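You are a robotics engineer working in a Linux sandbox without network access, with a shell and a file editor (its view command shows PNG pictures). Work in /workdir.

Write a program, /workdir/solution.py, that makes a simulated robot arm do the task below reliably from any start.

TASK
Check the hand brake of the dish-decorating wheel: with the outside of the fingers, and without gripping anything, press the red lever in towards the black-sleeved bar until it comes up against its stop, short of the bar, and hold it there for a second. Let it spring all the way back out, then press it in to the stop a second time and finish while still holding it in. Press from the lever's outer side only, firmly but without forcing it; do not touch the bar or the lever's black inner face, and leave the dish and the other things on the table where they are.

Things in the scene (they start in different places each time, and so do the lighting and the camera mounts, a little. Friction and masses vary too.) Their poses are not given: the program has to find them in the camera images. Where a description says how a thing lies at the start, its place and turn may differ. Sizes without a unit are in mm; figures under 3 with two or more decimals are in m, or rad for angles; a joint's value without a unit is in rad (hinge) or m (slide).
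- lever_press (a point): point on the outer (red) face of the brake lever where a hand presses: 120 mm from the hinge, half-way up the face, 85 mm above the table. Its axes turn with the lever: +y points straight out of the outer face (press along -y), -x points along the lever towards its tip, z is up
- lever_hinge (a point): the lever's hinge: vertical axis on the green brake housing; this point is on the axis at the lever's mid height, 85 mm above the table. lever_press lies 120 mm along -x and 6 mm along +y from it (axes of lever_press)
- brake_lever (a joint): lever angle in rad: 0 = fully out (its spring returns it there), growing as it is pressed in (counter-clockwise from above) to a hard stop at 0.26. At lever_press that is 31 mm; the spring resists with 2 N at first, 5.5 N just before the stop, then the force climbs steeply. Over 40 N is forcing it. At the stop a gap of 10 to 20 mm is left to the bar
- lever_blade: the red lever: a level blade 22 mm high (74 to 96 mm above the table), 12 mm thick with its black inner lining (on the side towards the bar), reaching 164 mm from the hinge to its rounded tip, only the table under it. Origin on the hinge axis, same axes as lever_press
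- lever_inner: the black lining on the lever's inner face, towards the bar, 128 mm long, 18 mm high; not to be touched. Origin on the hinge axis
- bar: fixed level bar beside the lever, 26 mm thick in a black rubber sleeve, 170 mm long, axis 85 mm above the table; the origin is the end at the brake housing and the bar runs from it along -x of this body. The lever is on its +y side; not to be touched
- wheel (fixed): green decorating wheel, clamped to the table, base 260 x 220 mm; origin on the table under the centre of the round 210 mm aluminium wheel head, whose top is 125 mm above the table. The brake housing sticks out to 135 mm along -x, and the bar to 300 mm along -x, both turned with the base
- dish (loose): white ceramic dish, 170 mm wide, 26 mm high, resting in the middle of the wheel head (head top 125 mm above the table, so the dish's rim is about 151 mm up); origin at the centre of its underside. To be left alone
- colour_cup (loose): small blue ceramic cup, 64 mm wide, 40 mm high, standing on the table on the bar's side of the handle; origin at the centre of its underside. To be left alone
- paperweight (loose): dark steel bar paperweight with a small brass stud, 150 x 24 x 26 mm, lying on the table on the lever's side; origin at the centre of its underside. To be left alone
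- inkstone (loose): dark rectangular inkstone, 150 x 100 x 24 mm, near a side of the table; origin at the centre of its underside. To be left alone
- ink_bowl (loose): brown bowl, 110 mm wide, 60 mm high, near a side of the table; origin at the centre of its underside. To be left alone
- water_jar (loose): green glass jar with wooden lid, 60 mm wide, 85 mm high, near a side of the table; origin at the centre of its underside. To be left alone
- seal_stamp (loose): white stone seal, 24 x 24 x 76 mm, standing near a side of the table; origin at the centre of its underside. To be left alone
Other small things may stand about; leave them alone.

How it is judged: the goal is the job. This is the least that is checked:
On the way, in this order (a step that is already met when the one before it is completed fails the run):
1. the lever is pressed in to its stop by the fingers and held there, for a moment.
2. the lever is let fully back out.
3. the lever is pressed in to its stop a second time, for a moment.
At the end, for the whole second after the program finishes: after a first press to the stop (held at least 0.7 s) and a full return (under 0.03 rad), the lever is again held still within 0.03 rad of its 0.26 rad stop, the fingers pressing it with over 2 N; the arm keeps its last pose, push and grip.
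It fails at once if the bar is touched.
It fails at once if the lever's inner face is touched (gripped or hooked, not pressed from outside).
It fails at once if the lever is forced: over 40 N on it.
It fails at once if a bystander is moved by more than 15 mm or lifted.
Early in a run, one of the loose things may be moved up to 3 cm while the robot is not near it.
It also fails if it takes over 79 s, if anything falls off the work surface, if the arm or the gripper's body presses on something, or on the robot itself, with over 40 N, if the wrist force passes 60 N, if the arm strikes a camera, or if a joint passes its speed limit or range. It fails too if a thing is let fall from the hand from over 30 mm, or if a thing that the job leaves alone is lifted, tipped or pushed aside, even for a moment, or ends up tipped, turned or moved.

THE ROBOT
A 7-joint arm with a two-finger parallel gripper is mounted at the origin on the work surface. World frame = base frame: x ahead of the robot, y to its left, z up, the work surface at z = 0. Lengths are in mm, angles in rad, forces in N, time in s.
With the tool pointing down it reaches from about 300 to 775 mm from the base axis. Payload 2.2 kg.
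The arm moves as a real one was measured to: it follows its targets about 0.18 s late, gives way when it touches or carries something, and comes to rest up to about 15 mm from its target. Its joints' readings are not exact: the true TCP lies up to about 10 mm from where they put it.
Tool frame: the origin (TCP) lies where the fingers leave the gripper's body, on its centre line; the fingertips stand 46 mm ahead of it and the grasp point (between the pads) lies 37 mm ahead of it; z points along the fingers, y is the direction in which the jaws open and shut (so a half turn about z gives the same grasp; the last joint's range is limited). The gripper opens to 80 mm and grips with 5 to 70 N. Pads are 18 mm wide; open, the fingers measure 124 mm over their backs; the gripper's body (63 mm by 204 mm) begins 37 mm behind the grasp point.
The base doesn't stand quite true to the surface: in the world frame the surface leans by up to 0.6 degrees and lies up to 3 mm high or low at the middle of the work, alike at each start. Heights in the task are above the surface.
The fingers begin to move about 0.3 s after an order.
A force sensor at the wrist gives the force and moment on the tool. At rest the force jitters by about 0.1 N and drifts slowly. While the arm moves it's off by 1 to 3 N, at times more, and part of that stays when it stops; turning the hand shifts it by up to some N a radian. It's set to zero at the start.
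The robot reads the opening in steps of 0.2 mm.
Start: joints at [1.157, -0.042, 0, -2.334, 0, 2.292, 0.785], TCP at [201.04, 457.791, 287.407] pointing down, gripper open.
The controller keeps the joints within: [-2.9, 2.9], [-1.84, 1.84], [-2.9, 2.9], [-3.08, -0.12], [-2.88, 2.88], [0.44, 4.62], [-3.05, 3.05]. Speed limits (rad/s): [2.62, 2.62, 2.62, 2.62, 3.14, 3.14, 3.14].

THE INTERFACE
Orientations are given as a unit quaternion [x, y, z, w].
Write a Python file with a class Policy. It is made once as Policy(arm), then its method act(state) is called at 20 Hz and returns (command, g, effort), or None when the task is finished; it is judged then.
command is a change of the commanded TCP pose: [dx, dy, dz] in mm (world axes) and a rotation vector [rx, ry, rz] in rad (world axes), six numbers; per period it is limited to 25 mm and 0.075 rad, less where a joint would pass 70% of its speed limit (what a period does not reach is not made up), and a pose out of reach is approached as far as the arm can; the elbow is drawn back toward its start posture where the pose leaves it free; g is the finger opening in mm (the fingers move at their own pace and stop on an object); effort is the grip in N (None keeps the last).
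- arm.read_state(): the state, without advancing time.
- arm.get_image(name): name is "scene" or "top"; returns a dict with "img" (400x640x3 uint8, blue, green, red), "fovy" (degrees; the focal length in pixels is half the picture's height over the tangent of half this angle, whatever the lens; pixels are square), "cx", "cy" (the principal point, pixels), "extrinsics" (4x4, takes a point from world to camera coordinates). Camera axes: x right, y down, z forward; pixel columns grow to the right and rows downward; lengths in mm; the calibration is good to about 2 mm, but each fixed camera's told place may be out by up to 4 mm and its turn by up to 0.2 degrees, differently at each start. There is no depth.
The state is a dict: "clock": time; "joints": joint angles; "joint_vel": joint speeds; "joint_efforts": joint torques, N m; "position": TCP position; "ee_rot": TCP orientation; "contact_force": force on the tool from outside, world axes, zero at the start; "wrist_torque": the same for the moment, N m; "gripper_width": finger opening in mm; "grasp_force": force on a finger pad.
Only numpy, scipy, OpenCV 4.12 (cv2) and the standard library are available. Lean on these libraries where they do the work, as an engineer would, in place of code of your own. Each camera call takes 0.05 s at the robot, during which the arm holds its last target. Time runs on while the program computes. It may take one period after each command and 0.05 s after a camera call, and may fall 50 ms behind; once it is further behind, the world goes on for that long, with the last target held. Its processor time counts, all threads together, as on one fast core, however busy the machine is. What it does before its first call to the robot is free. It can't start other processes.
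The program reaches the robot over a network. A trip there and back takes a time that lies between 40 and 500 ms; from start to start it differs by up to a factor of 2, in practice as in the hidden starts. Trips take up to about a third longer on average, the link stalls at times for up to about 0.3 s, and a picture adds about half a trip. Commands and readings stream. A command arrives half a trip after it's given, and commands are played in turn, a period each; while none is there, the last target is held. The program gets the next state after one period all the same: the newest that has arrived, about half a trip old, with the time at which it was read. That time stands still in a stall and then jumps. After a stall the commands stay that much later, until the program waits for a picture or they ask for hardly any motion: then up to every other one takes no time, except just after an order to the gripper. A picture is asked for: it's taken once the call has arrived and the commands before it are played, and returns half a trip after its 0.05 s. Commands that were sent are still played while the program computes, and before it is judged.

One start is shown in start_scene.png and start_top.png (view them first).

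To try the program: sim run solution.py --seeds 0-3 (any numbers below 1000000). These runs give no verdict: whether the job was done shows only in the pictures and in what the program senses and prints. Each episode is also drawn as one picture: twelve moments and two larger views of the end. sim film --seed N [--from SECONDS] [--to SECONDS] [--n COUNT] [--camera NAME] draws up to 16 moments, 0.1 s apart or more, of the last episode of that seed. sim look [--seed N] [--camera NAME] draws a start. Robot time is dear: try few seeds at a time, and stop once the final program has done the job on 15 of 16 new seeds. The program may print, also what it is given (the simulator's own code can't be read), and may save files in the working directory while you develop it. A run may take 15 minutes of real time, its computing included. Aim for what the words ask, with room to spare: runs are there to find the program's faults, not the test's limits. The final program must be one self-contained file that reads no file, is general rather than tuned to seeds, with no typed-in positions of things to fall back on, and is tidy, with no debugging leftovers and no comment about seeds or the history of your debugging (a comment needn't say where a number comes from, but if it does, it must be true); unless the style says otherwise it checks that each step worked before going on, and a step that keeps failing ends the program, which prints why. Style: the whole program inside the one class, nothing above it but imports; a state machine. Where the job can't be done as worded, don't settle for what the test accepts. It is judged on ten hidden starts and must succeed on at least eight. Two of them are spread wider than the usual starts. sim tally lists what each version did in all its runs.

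View /workdir/start_scene.png

View /workdir/start_top.png

```bash
cd /workdir; ls -la; sim --help; sim run --help; sim look --help; sim film --help; nproc; python3 -c "import cv2,scipy,numpy;print(cv2.__version__,scipy.__version__,numpy.__version__)"
```

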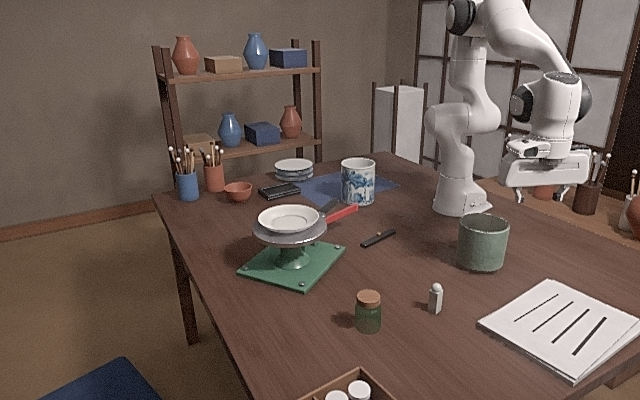

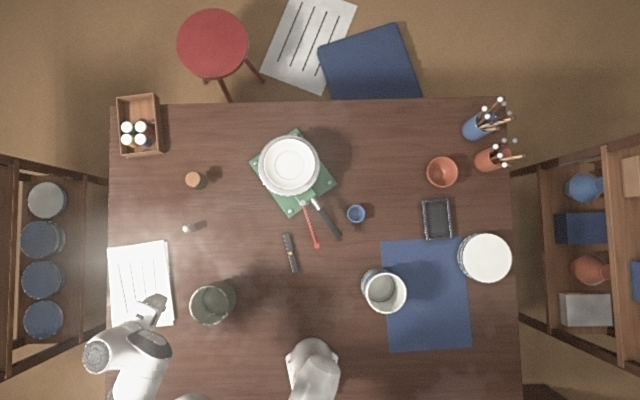

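```text
total 760
drwxr-xr-x  3 agent agent   4096 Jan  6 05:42 .
drwxr-xr-x 23 root  root    4096 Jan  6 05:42 ..
drwxr-xr-x  2 agent agent   4096 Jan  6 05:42 pics
-rw-r--r--  1 agent agent 413753 Jan  1  1970 start_scene.png
-rw-r--r--  1 agent agent 346837 Jan  1  1970 start_top.png
usage: sim [-h] {run,look,film,tally} ...

positional arguments:
  {run,look,film,tally}

options:
  -h, --help            show this help message and exit
usage: sim run [-h] [--seeds SEEDS] [--film] program

positional arguments:
  program

options:
  -h, --help     show this help message and exit
  --seeds SEEDS
  --film
usage: sim look [-h] [--seed SEED] [--camera CAMERA]

options:
  -h, --help       show this help message and exit
  --seed SEED
  --camera CAMERA
usage: sim film [-h] [--seed SEED] [--from START] [--to STOP] [--n N]
                [--camera CAMERA]

options:
  -h, --help       show this help message and exit
  --seed SEED
  --from START
  --to STOP
  --n N
  --camera CAMERA
4
4.12.0 1.16.1 2.3.5
```

```bash
cd /workdir; for s in 0 1 2 3 4 5 6 7; do sim look --seed $s --camera top; sim look --seed $s --camera scene; done; ls pics; sim tally
```

```text
picture: /workdir/pics/look_1.png
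picture: /workdir/pics/look_2.png
picture: /workdir/pics/look_3.png
picture: /workdir/pics/look_4.png
picture: /workdir/pics/look_5.png
picture: /workdir/pics/look_6.png
picture: /workdir/pics/look_7.png
picture: /workdir/pics/look_8.png
picture: /workdir/pics/look_9.png
picture: /workdir/pics/look_10.png
picture: /workdir/pics/look_11.png
picture: /workdir/pics/look_12.png
picture: /workdir/pics/look_13.png
picture: /workdir/pics/look_14.png
picture: /workdir/pics/look_15.png
picture: /workdir/pics/look_16.png
look_1.png
look_10.png
look_11.png
look_12.png
look_13.png
look_14.png
look_15.png
look_16.png
look_2.png
look_3.png
look_4.png
look_5.png
look_6.png
look_7.png
look_8.png
look_9.png
no runs yet
```

```bash
cd /workdir; cat > m.py <<'E'
import cv2,numpy as np
T=[cv2.imread(f'pics/look_{2*i+1}.png') for i in range(8)]
S=[cv2.imread(f'pics/look_{2*i+2}.png') for i in range(8)]
print(T[0].shape)
cv2.imwrite('mt.png',np.vstack([np.hstack(T[i:i+2]) for i in range(0,8,2)]))
cv2.imwrite('ms.png',np.vstack([np.hstack(S[i:i+2]) for i in range(0,8,2)]))
E
python3 m.py
```

View /workdir/mt.png

View /workdir/ms.png

```text
(400, 640, 3)
```

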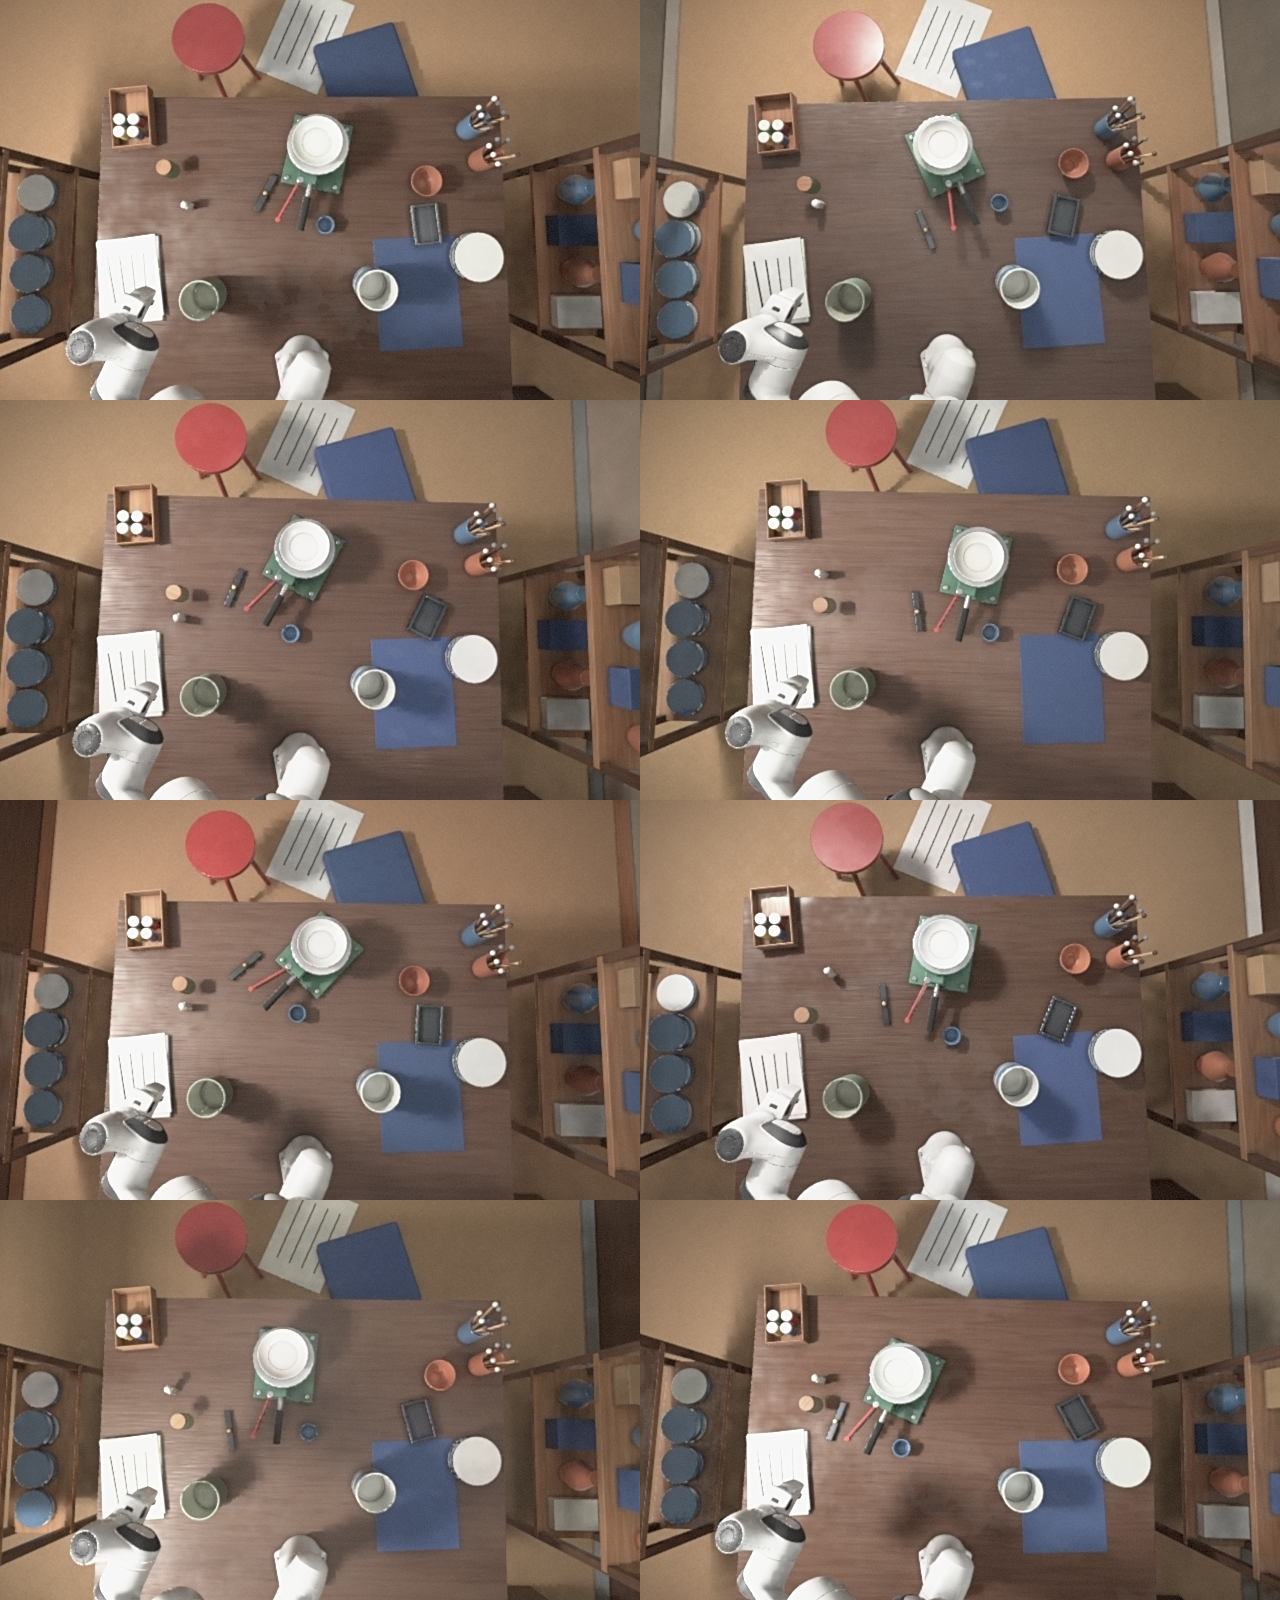

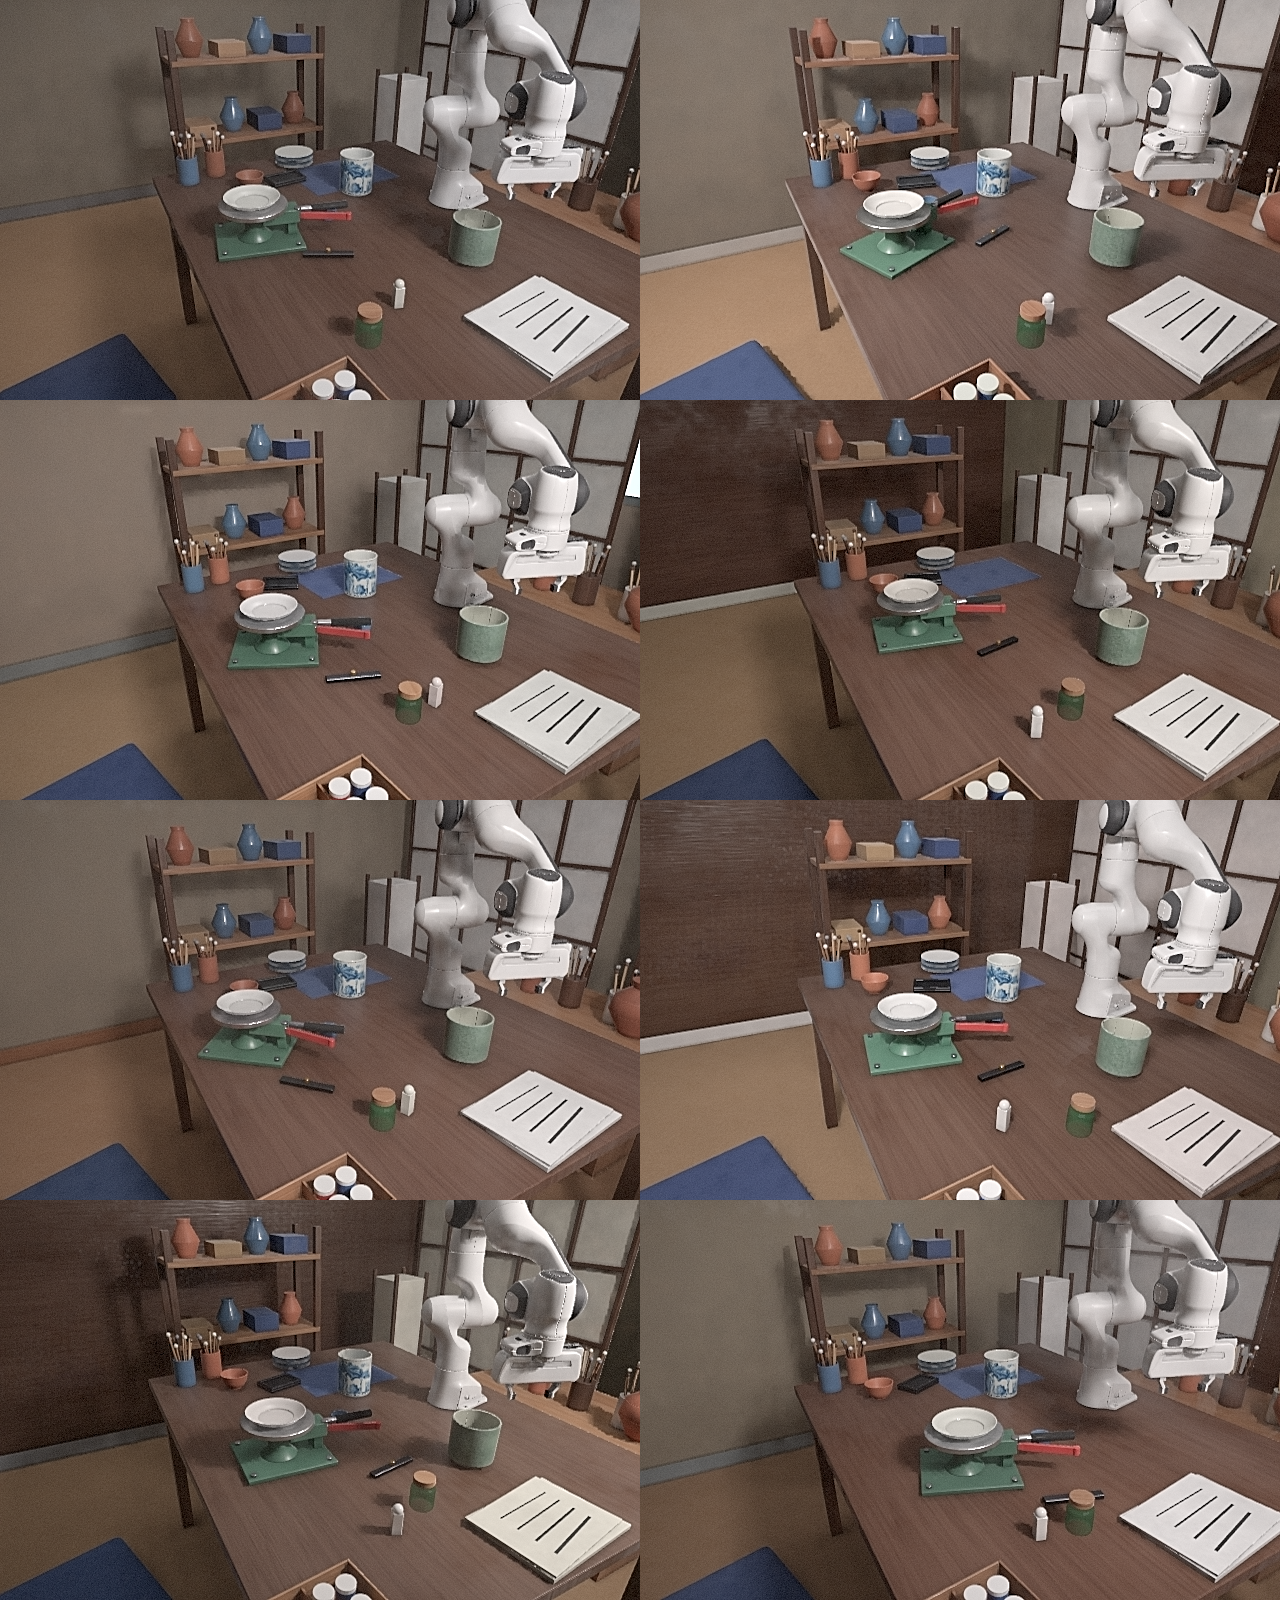

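```bash
cd /workdir; mkdir -p data; cat > grab.py <<'E'
import numpy as np, pickle, os, time
class Policy:
    def __init__(s,arm): s.arm=arm
    def act(s,st):
        d={'st':st}
        for n in ('top','scene','top','scene'):
            d.setdefault(n,[]).append(s.arm.get_image(n))
        print(st, s.arm.read_state()['clock'])
        print({k:v for k,v in d['top'][0].items() if k!='img'},{k:v for k,v in d['scene'][0].items() if k!='img'})
        k=len(os.listdir('/workdir/data'))
        pickle.dump(d,open(f'/workdir/data/g{time.time():.3f}.pkl','wb'))
        return None
E
time sim run grab.py --seeds 0-7; ls data
```

```text
seed 0: ran (4.52 s)
  peaks (forces smoothed over 0.04 s; joint_speed as a share of its limit): {'wrist_N': 0.03, 'joint_speed': 0.0}
  printed:
    {'clock': 0.0, 'joints': array([ 1.15687991e+00, -3.92492987e-02,  1.38962470e-04, -2.33474460e+00,
           -2.02636634e-07,  2.29231638e+00,  7.85438211e-01]), 'joint_vel': array([-0.00346089, -0.00148831, -0.00277959,  0.00019111,  0.00168387,
            0.0051771 ,  0.00058167]), 'joint_efforts': array([ 6.66481014e-02, -2.70964273e+01,  5.53692942e-02,  2.10561265e+01,
            4.66551753e-01,  2.37549901e+00,  1.06950136e-02]), 'position': array([200.90584922, 457.50838109, 285.92518957]), 'ee_rot': array([ 0.83728879,  0.54675859, -0.00132927,  0.00087145]), 'contact_force': array([0., 0., 0.]), 'wrist_torque': array([-0.00165366, -0.00106965, -0.00248737]), 'grasp_force': 0.0, 'gripper_width': 80.608} 2.9833
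    {'fovy': 58.27177414727754, 'cx': 313.7808321501114, 'cy': 201.7784953767534, 'extrinsics': array([[-5.93873255e-03, -9.99966211e-01,  5.68410964e-03,
            -4.08524201e+01],
           [-9.96825895e-01,  5.46861036e-03, -7.94243670e-02,
             5.51162691e+02],
           [ 7.93905991e-02, -6.13774775e-03, -9.96824689e-01,
             1.28144822e+03],
           [ 0.00000000e+00,  0.00000000e+00,  0.00000000e+00,
             1.00000000e+00]])} {'fovy': 49.445317978294035, 'cx': 316.61382904112253, 'cy': 205.2047165517503, 'extrinsics': array([[-8.89466407e-01,  4.56985741e-01,  3.68002338e-03,
             4.84504064e+02],
           [ 1.94269806e-01,  3.85386462e-01, -9.02073455e-01,
            -1.48254320e+01],
           [-4.13652938e-01, -8.01649117e-01, -4.31566843e-01,
             1.62280947e+03],
           [ 0.00000000e+00,  0.00000000e+00,  0.00000000e+00,
             1.00000000e+00]])}
seed 1: ran (4.06 s)
  peaks (forces smoothed over 0.04 s; joint_speed as a share of its limit): {'wrist_N': 0.03, 'joint_speed': 0.0}
  printed:
    {'clock': 0.0, 'joints': array([ 1.15690446e+00, -3.92267936e-02,  1.04715882e-04, -2.33476904e+00,
            6.73434720e-06,  2.29238134e+00,  7.85389672e-01]), 'joint_vel': array([-0.00295671, -0.00020788,  0.0037984 ,  0.0031738 ,  0.00211666,
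            0.00256002,  0.00156945]), 'joint_efforts': array([ 6.97813377e-02, -2.70731130e+01,  6.65773059e-02,  2.10838795e+01,
            4.87319794e-01,  2.38445331e+00,  1.03299751e-02]), 'position': array([200.9102581 , 457.50780726, 285.90912279]), 'ee_rot': array([ 0.83727943,  0.54677295, -0.00132355,  0.00086375]), 'contact_force': array([0., 0., 0.]), 'wrist_torque': array([ 0.00245456, -0.00561593,  0.00166153]), 'grasp_force': 0.0, 'gripper_width': 80.608} 2.475
    {'fovy': 58.27177414727754, 'cx': 313.7808321501114, 'cy': 201.7784953767534, 'extrinsics': array([[-2.05427252e-02, -9.99783333e-01,  3.35923426e-03,
            -2.20623789e+01],
           [-9.95975534e-01,  2.01710730e-02, -8.73261931e-02,
             5.47682034e+02],
           [ 8.72395130e-02, -5.13963313e-03, -9.96174107e-01,
             1.30169692e+03],
           [ 0.00000000e+00,  0.00000000e+00,  0.00000000e+00,
             1.00000000e+00]])} {'fovy': 49.445317978294035, 'cx': 316.61382904112253, 'cy': 205.2047165517503, 'extrinsics': array([[-8.83768668e-01,  4.67917265e-01,  2.52476724e-03,
             4.80763331e+02],
           [ 1.93611529e-01,  3.70581096e-01, -9.08396514e-01,
            -1.67457912e+01],
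           [-4.25990043e-01, -8.02323554e-01, -4.18102139e-01,
             1.59486016e+03],
           [ 0.00000000e+00,  0.00000000e+00,  0.00000000e+00,
             1.00000000e+00]])}
seed 2: ran (3.4 s)
  peaks (forces smoothed over 0.04 s; joint_speed as a share of its limit): {'wrist_N': 0.03, 'joint_speed': 0.0}
  printed:
    {'clock': 0.0, 'joints': array([ 1.15693752e+00, -3.92259531e-02,  1.20509798e-04, -2.33474689e+00,
           -1.99828220e-05,  2.29240104e+00,  7.85406038e-01]), 'joint_vel': array([ 0.00213618,  0.00116776,  0.00214203, -0.00232245,  0.00169104,
            0.00080079,  0.00050368]), 'joint_efforts': array([ 6.62275033e-02, -2.70945129e+01,  3.17323105e-02,  2.10558722e+01,
            4.72938942e-01,  2.37708131e+00, -1.45230377e-02]), 'position': array([200.89431424, 457.52735094, 285.91994382]), 'ee_rot': array([ 0.83726574,  0.54679397, -0.0013007 ,  0.00086122]), 'contact_force': array([0., 0., 0.]), 'wrist_torque': array([ 0.00061817,  0.00322505, -0.00175648]), 'grasp_force': 0.0, 'gripper_width': 80.608} 1.9417
    {'fovy': 58.27177414727754, 'cx': 313.7808321501114, 'cy': 201.7784953767534, 'extrinsics': array([[ 1.24320795e-02, -9.99519425e-01,  2.83965363e-02,
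            -5.27575285e+01],
           [-9.96492659e-01, -1.47346578e-02, -8.23727473e-02,
             5.50429046e+02],
           [ 8.27515742e-02, -2.72728754e-02, -9.96196952e-01,
             1.30735122e+03],
           [ 0.00000000e+00,  0.00000000e+00,  0.00000000e+00,
             1.00000000e+00]])} {'fovy': 49.445317978294035, 'cx': 316.61382904112253, 'cy': 205.2047165517503, 'extrinsics': array([[-8.84375701e-01,  4.65923344e-01, -2.81967720e-02,
             5.05046358e+02],
           [ 2.18593941e-01,  3.60028139e-01, -9.06971018e-01,
            -2.91119744e+01],
           [-4.12427338e-01, -8.08266773e-01, -4.20248158e-01,
             1.62810264e+03],
           [ 0.00000000e+00,  0.00000000e+00,  0.00000000e+00,
             1.00000000e+00]])}
seed 3: ran (4.35 s)
  peaks (forces smoothed over 0.04 s; joint_speed as a share of its limit): {'wrist_N': 0.03, 'joint_speed': 0.0}
  printed:
    {'clock': 0.0, 'joints': array([ 1.15691370e+00, -3.92303716e-02,  9.59826496e-05, -2.33474968e+00,
            3.97851450e-05,  2.29236840e+00,  7.85413782e-01]), 'joint_vel': array([ 3.36472616e-04,  1.84822211e-03, -6.04580165e-04, -1.51969367e-03,
            2.06446518e-05, -2.15488656e-03,  5.40570693e-05]), 'joint_efforts': array([ 8.98975477e-02, -2.70845569e+01,  4.39044254e-02,  2.10345804e+01,
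            4.72332813e-01,  2.39061349e+00,  1.51957595e-02]), 'position': array([200.9098551 , 457.51346126, 285.91809813]), 'ee_rot': array([ 0.83729186,  0.54675392, -0.00132622,  0.00085052]), 'contact_force': array([0., 0., 0.]), 'wrist_torque': array([-0.00163362, -0.00227102, -0.00347279]), 'grasp_force': 0.0, 'gripper_width': 80.608} 2.8167
    {'fovy': 58.27177414727754, 'cx': 313.7808321501114, 'cy': 201.7784953767534, 'extrinsics': array([[ 2.33460628e-02, -9.99713572e-01, -5.26636930e-03,
            -2.86136378e+01],
           [-9.98155141e-01, -2.30136967e-02, -5.61843820e-02,
             5.29627349e+02],
           [ 5.60470906e-02,  6.56833770e-03, -9.98406521e-01,
             1.32091681e+03],
           [ 0.00000000e+00,  0.00000000e+00,  0.00000000e+00,
             1.00000000e+00]])} {'fovy': 49.445317978294035, 'cx': 316.61382904112253, 'cy': 205.2047165517503, 'extrinsics': array([[-8.85848679e-01,  4.63856748e-01, -1.04420185e-02,
             5.04321641e+02],
           [ 2.05682285e-01,  3.72428658e-01, -9.04981598e-01,
            -2.09437246e+01],
           [-4.15892914e-01, -8.03824491e-01, -4.25322550e-01,
             1.61723207e+03],
           [ 0.00000000e+00,  0.00000000e+00,  0.00000000e+00,
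             1.00000000e+00]])}
seed 4: ran (4.98 s)
  peaks (forces smoothed over 0.04 s; joint_speed as a share of its limit): {'wrist_N': 0.03, 'joint_speed': 0.0}
  printed:
    {'clock': 0.0, 'joints': array([ 1.15691025e+00, -3.92257598e-02,  1.13575387e-04, -2.33472999e+00,
            1.18568772e-05,  2.29236672e+00,  7.85360492e-01]), 'joint_vel': array([-1.00994084e-03, -1.59146584e-03, -1.50703220e-03,  1.00424793e-03,
            1.34298310e-03, -7.47708681e-04,  4.51176497e-05]), 'joint_efforts': array([ 7.45942281e-02, -2.71133812e+01,  3.53846405e-02,  2.10601478e+01,
            4.61726870e-01,  2.40777405e+00, -2.01709126e-02]), 'position': array([200.90794908, 457.52161678, 285.92410708]), 'ee_rot': array([ 0.83726839,  0.54678989, -0.00131471,  0.00085588]), 'contact_force': array([0., 0., 0.]), 'wrist_torque': array([ 0.00645042, -0.00463296,  0.00692702]), 'grasp_force': 0.0, 'gripper_width': 80.608} 3.3917
    {'fovy': 58.27177414727754, 'cx': 313.7808321501114, 'cy': 201.7784953767534, 'extrinsics': array([[ 1.46646022e-02, -9.99821362e-01, -1.19244928e-02,
            -2.87383752e+01],
           [-9.95579962e-01, -1.34938930e-02, -9.29432868e-02,
             5.56322302e+02],
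           [ 9.27657757e-02,  1.32347624e-02, -9.95599996e-01,
             1.30097183e+03],
           [ 0.00000000e+00,  0.00000000e+00,  0.00000000e+00,
             1.00000000e+00]])} {'fovy': 49.445317978294035, 'cx': 316.61382904112253, 'cy': 205.2047165517503, 'extrinsics': array([[-8.78305140e-01,  4.77972847e-01, -1.10471401e-02,
             4.66108836e+02],
           [ 2.06326459e-01,  3.58091509e-01, -9.10604120e-01,
            -1.25835773e+01],
           [-4.31288156e-01, -8.02067596e-01, -4.13132058e-01,
             1.64289168e+03],
           [ 0.00000000e+00,  0.00000000e+00,  0.00000000e+00,
             1.00000000e+00]])}
seed 5: ran (4.47 s)
  peaks (forces smoothed over 0.04 s; joint_speed as a share of its limit): {'wrist_N': 0.03, 'joint_speed': 0.0}
  printed:
    {'clock': 0.0, 'joints': array([ 1.15691555e+00, -3.92517984e-02,  1.07190098e-04, -2.33478713e+00,
            1.65218252e-05,  2.29233587e+00,  7.85353054e-01]), 'joint_vel': array([-0.00170418, -0.00311664,  0.00112427,  0.00013736,  0.00154039,
           -0.00440554, -0.00195387]), 'joint_efforts': array([ 8.43185448e-02, -2.71190438e+01,  5.67525232e-02,  2.10238490e+01,
            4.57519758e-01,  2.37129126e+00,  2.02092080e-02]), 'position': array([200.89805973, 457.49861378, 285.90987048]), 'ee_rot': array([ 0.83726745,  0.54679123, -0.00134167,  0.00087124]), 'contact_force': array([0., 0., 0.]), 'wrist_torque': array([-0.00054513,  0.00145915,  0.00233904]), 'grasp_force': 0.0, 'gripper_width': 80.608} 2.9417
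    {'fovy': 58.27177414727754, 'cx': 313.7808321501114, 'cy': 201.7784953767534, 'extrinsics': array([[-1.48289727e-02, -9.99697695e-01,  1.96117361e-02,
            -3.41670610e+01],
           [-9.97178049e-01,  1.33422886e-02, -7.38777459e-02,
             5.39763900e+02],
           [ 7.35937468e-02, -2.06519238e-02, -9.97074450e-01,
             1.29789032e+03],
           [ 0.00000000e+00,  0.00000000e+00,  0.00000000e+00,
             1.00000000e+00]])} {'fovy': 49.445317978294035, 'cx': 316.61382904112253, 'cy': 205.2047165517503, 'extrinsics': array([[-8.98150976e-01,  4.39301262e-01,  1.84180862e-02,
             5.14611387e+02],
           [ 1.67582973e-01,  3.80749161e-01, -9.09365726e-01,
             1.85314093e+01],
           [-4.06498182e-01, -8.13661156e-01, -4.15589642e-01,
             1.60278026e+03],
           [ 0.00000000e+00,  0.00000000e+00,  0.00000000e+00,
             1.00000000e+00]])}
seed 6: ran (3.59 s)
  peaks (forces smoothed over 0.04 s; joint_speed as a share of its limit): {'wrist_N': 0.03, 'joint_speed': 0.0}
  printed:
    {'clock': 0.0, 'joints': array([ 1.15687770e+00, -3.92558318e-02,  1.06303123e-04, -2.33476021e+00,
           -2.81437919e-05,  2.29239680e+00,  7.85395543e-01]), 'joint_vel': array([ 0.00021421, -0.00186137, -0.00102442,  0.00125927,  0.00072239,
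           -0.00095835,  0.00037163]), 'joint_efforts': array([ 9.43658468e-02, -2.70743212e+01,  5.63642684e-02,  2.10603089e+01,
            4.47217784e-01,  2.38903189e+00, -5.94758210e-03]), 'position': array([200.92699717, 457.50840514, 285.92877776]), 'ee_rot': array([ 0.83728164,  0.54676964, -0.00129406,  0.00086013]), 'contact_force': array([0., 0., 0.]), 'wrist_torque': array([0.00283782, 0.00103271, 0.0013162 ]), 'grasp_force': 0.0, 'gripper_width': 80.608} 2.1333
    {'fovy': 58.27177414727754, 'cx': 313.7808321501114, 'cy': 201.7784953767534, 'extrinsics': array([[ 9.70953044e-03, -9.99947697e-01,  3.21360981e-03,
            -4.98550719e+01],
           [-9.97943731e-01, -9.89359375e-03, -6.33279306e-02,
             5.53189391e+02],
           [ 6.33564125e-02, -2.59211730e-03, -9.97987598e-01,
             1.30313496e+03],
           [ 0.00000000e+00,  0.00000000e+00,  0.00000000e+00,
             1.00000000e+00]])} {'fovy': 49.445317978294035, 'cx': 316.61382904112253, 'cy': 205.2047165517503, 'extrinsics': array([[-8.86970825e-01,  4.61821824e-01, -1.83271690e-03,
             4.85847661e+02],
           [ 1.99931670e-01,  3.80403643e-01, -9.02950938e-01,
            -1.78778266e+01],
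           [-4.16305277e-01, -8.01257556e-01, -4.29739742e-01,
             1.61441498e+03],
           [ 0.00000000e+00,  0.00000000e+00,  0.00000000e+00,
             1.00000000e+00]])}
seed 7: ran (4.97 s)
  peaks (forces smoothed over 0.04 s; joint_speed as a share of its limit): {'wrist_N': 0.03, 'joint_speed': 0.0}
  printed:
    {'clock': 0.0, 'joints': array([ 1.15688670e+00, -3.92249222e-02,  1.01070821e-04, -2.33479656e+00,
            1.20548374e-05,  2.29234382e+00,  7.85394252e-01]), 'joint_vel': array([ 0.00014299,  0.00024225,  0.00290522, -0.00178485,  0.00129116,
            0.0012918 , -0.00124601]), 'joint_efforts': array([ 1.14486637e-01, -2.71106791e+01,  1.75890667e-02,  2.10818837e+01,
            4.60012675e-01,  2.35043381e+00,  1.24085619e-02]), 'position': array([200.91299605, 457.48840647, 285.89308533]), 'ee_rot': array([ 0.83728745,  0.54676057, -0.00135269,  0.0008803 ]), 'contact_force': array([0., 0., 0.]), 'wrist_torque': array([-0.00346406,  0.00231983,  0.00628456]), 'grasp_force': 0.0, 'gripper_width': 80.608} 3.3
    {'fovy': 58.27177414727754, 'cx': 313.7808321501114, 'cy': 201.7784953767534, 'extrinsics': array([[ 2.80089519e-02, -9.99561455e-01, -9.61228011e-03,
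            -3.35839348e+01],
           [-9.95540926e-01, -2.70271925e-02, -9.03758584e-02,
             5.48170625e+02],
           [ 9.00764316e-02,  1.21007513e-02, -9.95861340e-01,
             1.28297865e+03],
           [ 0.00000000e+00,  0.00000000e+00,  0.00000000e+00,
             1.00000000e+00]])} {'fovy': 49.445317978294035, 'cx': 316.61382904112253, 'cy': 205.2047165517503, 'extrinsics': array([[-8.87153793e-01,  4.60653219e-01, -2.75092596e-02,
             5.00009768e+02],
           [ 2.11291037e-01,  3.52474796e-01, -9.11656523e-01,
            -1.71273241e+01],
           [-4.10261191e-01, -8.14592002e-01, -4.10031249e-01,
             1.58641576e+03],
           [ 0.00000000e+00,  0.00000000e+00,  0.00000000e+00,
             1.00000000e+00]])}
8 run
g1799214207.343.pkl
g1799214207.735.pkl
g1799214207.770.pkl
g1799214208.129.pkl
g1799214211.941.pkl
g1799214212.051.pkl
g1799214212.084.pkl
g1799214212.862.pkl

real	0m9.672s
user	0m0.023s
sys	0m0.008s
```

```bash
cd /workdir; cat > c.py <<'E'
import cv2,numpy as np,pickle,glob
key=[-4.08524201e+01,-2.20623789e+01,-5.27575285e+01,-2.86136378e+01,-2.87383752e+01,-3.41670610e+01,-4.98550719e+01,-3.35839348e+01]
def load():
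    D=[pickle.load(open(f,'rb')) for f in glob.glob('data/g*.pkl')]
    return sorted(D,key=lambda d:np.argmin(np.abs(np.array(key)-d['top'][0]['extrinsics'][0,3])))
def proj(c,P):
    P=np.atleast_2d(P);E=c['extrinsics'];q=P@E[:3,:3].T+E[:3,3];f=200/np.tan(np.radians(c['fovy'])/2)
    return q[:,:2]/q[:,2:]*f+[c['cx'],c['cy']]
def back(c,uv,z):
    uv=np.atleast_2d(uv);E=c['extrinsics'];f=200/np.tan(np.radians(c['fovy'])/2)
    d=np.c_[(uv-[c['cx'],c['cy']])/f,np.ones(len(uv))]@E[:3,:3];o=-E[:3,:3].T@E[:3,3]
    return o+d*((z-o[2])/d[:,2:])
E
cat > z.py <<'E'
from c import *
D=load()
R=[]
for i in (0,1,4,6):
    d=D[i]
    a=cv2.resize(d['top'][0]['img'][100:250,220:370],None,fx=4,fy=4,interpolation=cv2.INTER_CUBIC)
    b=cv2.resize(d['scene'][0]['img'][160:310,190:400],None,fx=4,fy=4,interpolation=cv2.INTER_CUBIC)
    R.append(np.hstack([a,b]))
cv2.imwrite('z0.png',np.vstack(R[:2]));cv2.imwrite('z1.png',np.vstack(R[2:]))
for n in('top','scene'):
    E=D[0][n][0]['extrinsics'];print(-E[:3,:3].T@E[:3,3], np.std(D[0][n][0]['img'].astype(float)-D[0][n][1]['img']))
E
python3 z.py
```

View /workdir/z0.png

View /workdir/z1.png

```text
[ 447.43568915  -35.99992777 1321.38718451] 2.9472338512756022
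[1105.1101293  1085.22585441  685.19414704] 5.104122817456206
```

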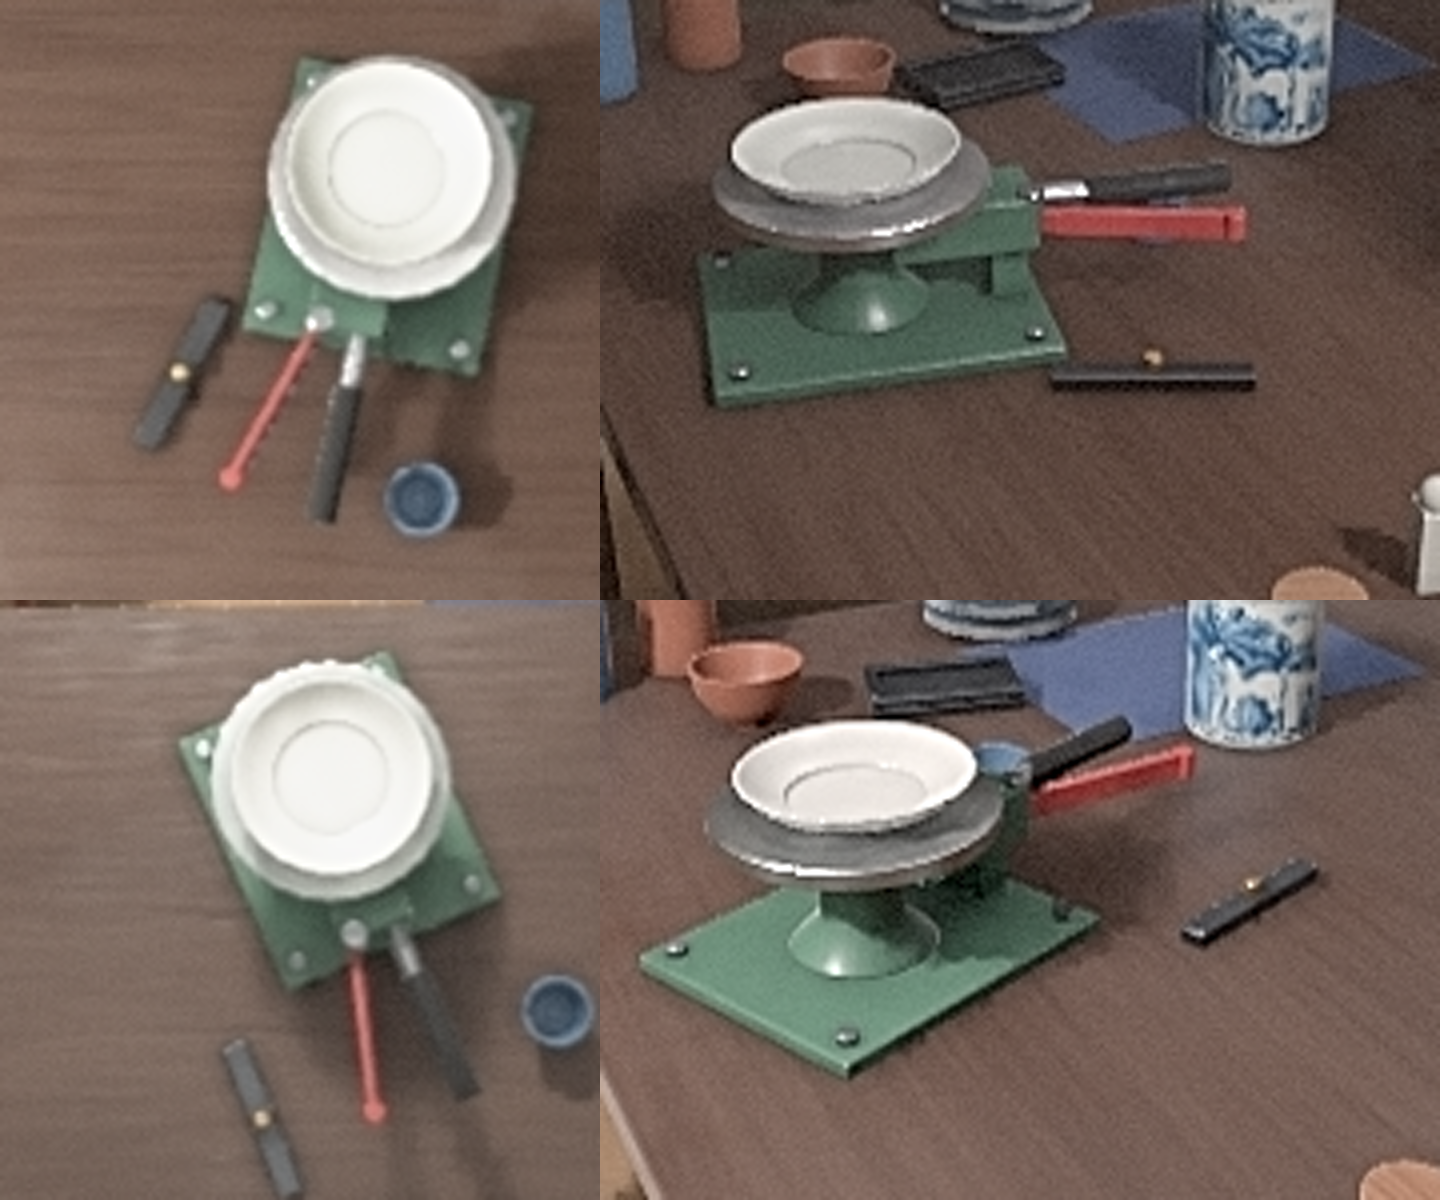

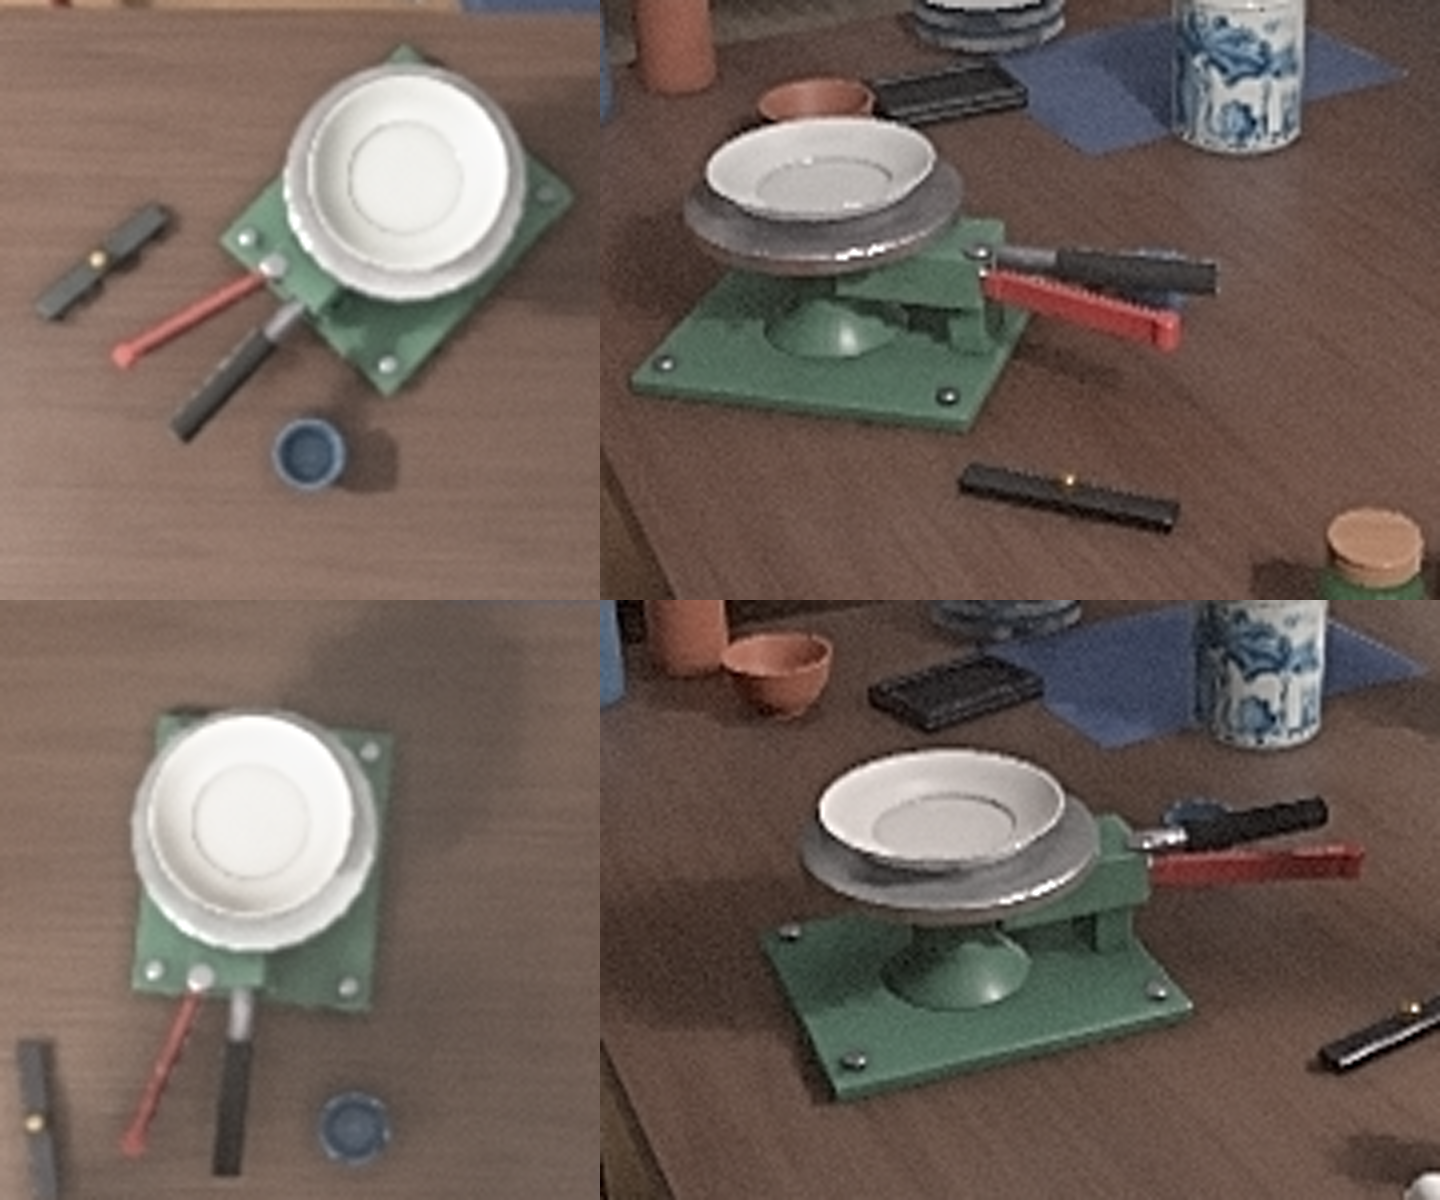

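```bash
cd /workdir; cat > p1.py <<'E'
from c import *
D=load()
R=[];S=[]
for d in D:
    for n,L,sl in(('top',R,np.s_[90:290,170:470]),('scene',S,np.s_[140:340,170:470])):
        im=d[n][0]['img'].astype(np.float32)
        b,g,r=im.transpose(2,0,1)
        red=(r-g-np.abs(g-b))/(r+g+b+30)
        L.append(np.clip(red[sl]*600,0,255).astype(np.uint8))
A=R+S
cv2.imwrite('z0.png',np.vstack([np.hstack(A[i:i+4]) for i in range(0,16,4)]))
E
python3 p1.py; for s in $(seq 100 123); do sim look --seed $s --camera top >/dev/null; done; python3 -c "
import cv2,numpy as np
T=[cv2.imread(f'pics/look_{i}.png')[80:380,110:460] for i in range(17,41)]
cv2.imwrite('mt.png',np.vstack([np.hstack(T[i:i+5]+[T[0]*0]*(5-len(T[i:i+5]))) for i in range(0,24,5)]))"
```

View /workdir/z0.png

View /workdir/mt.png

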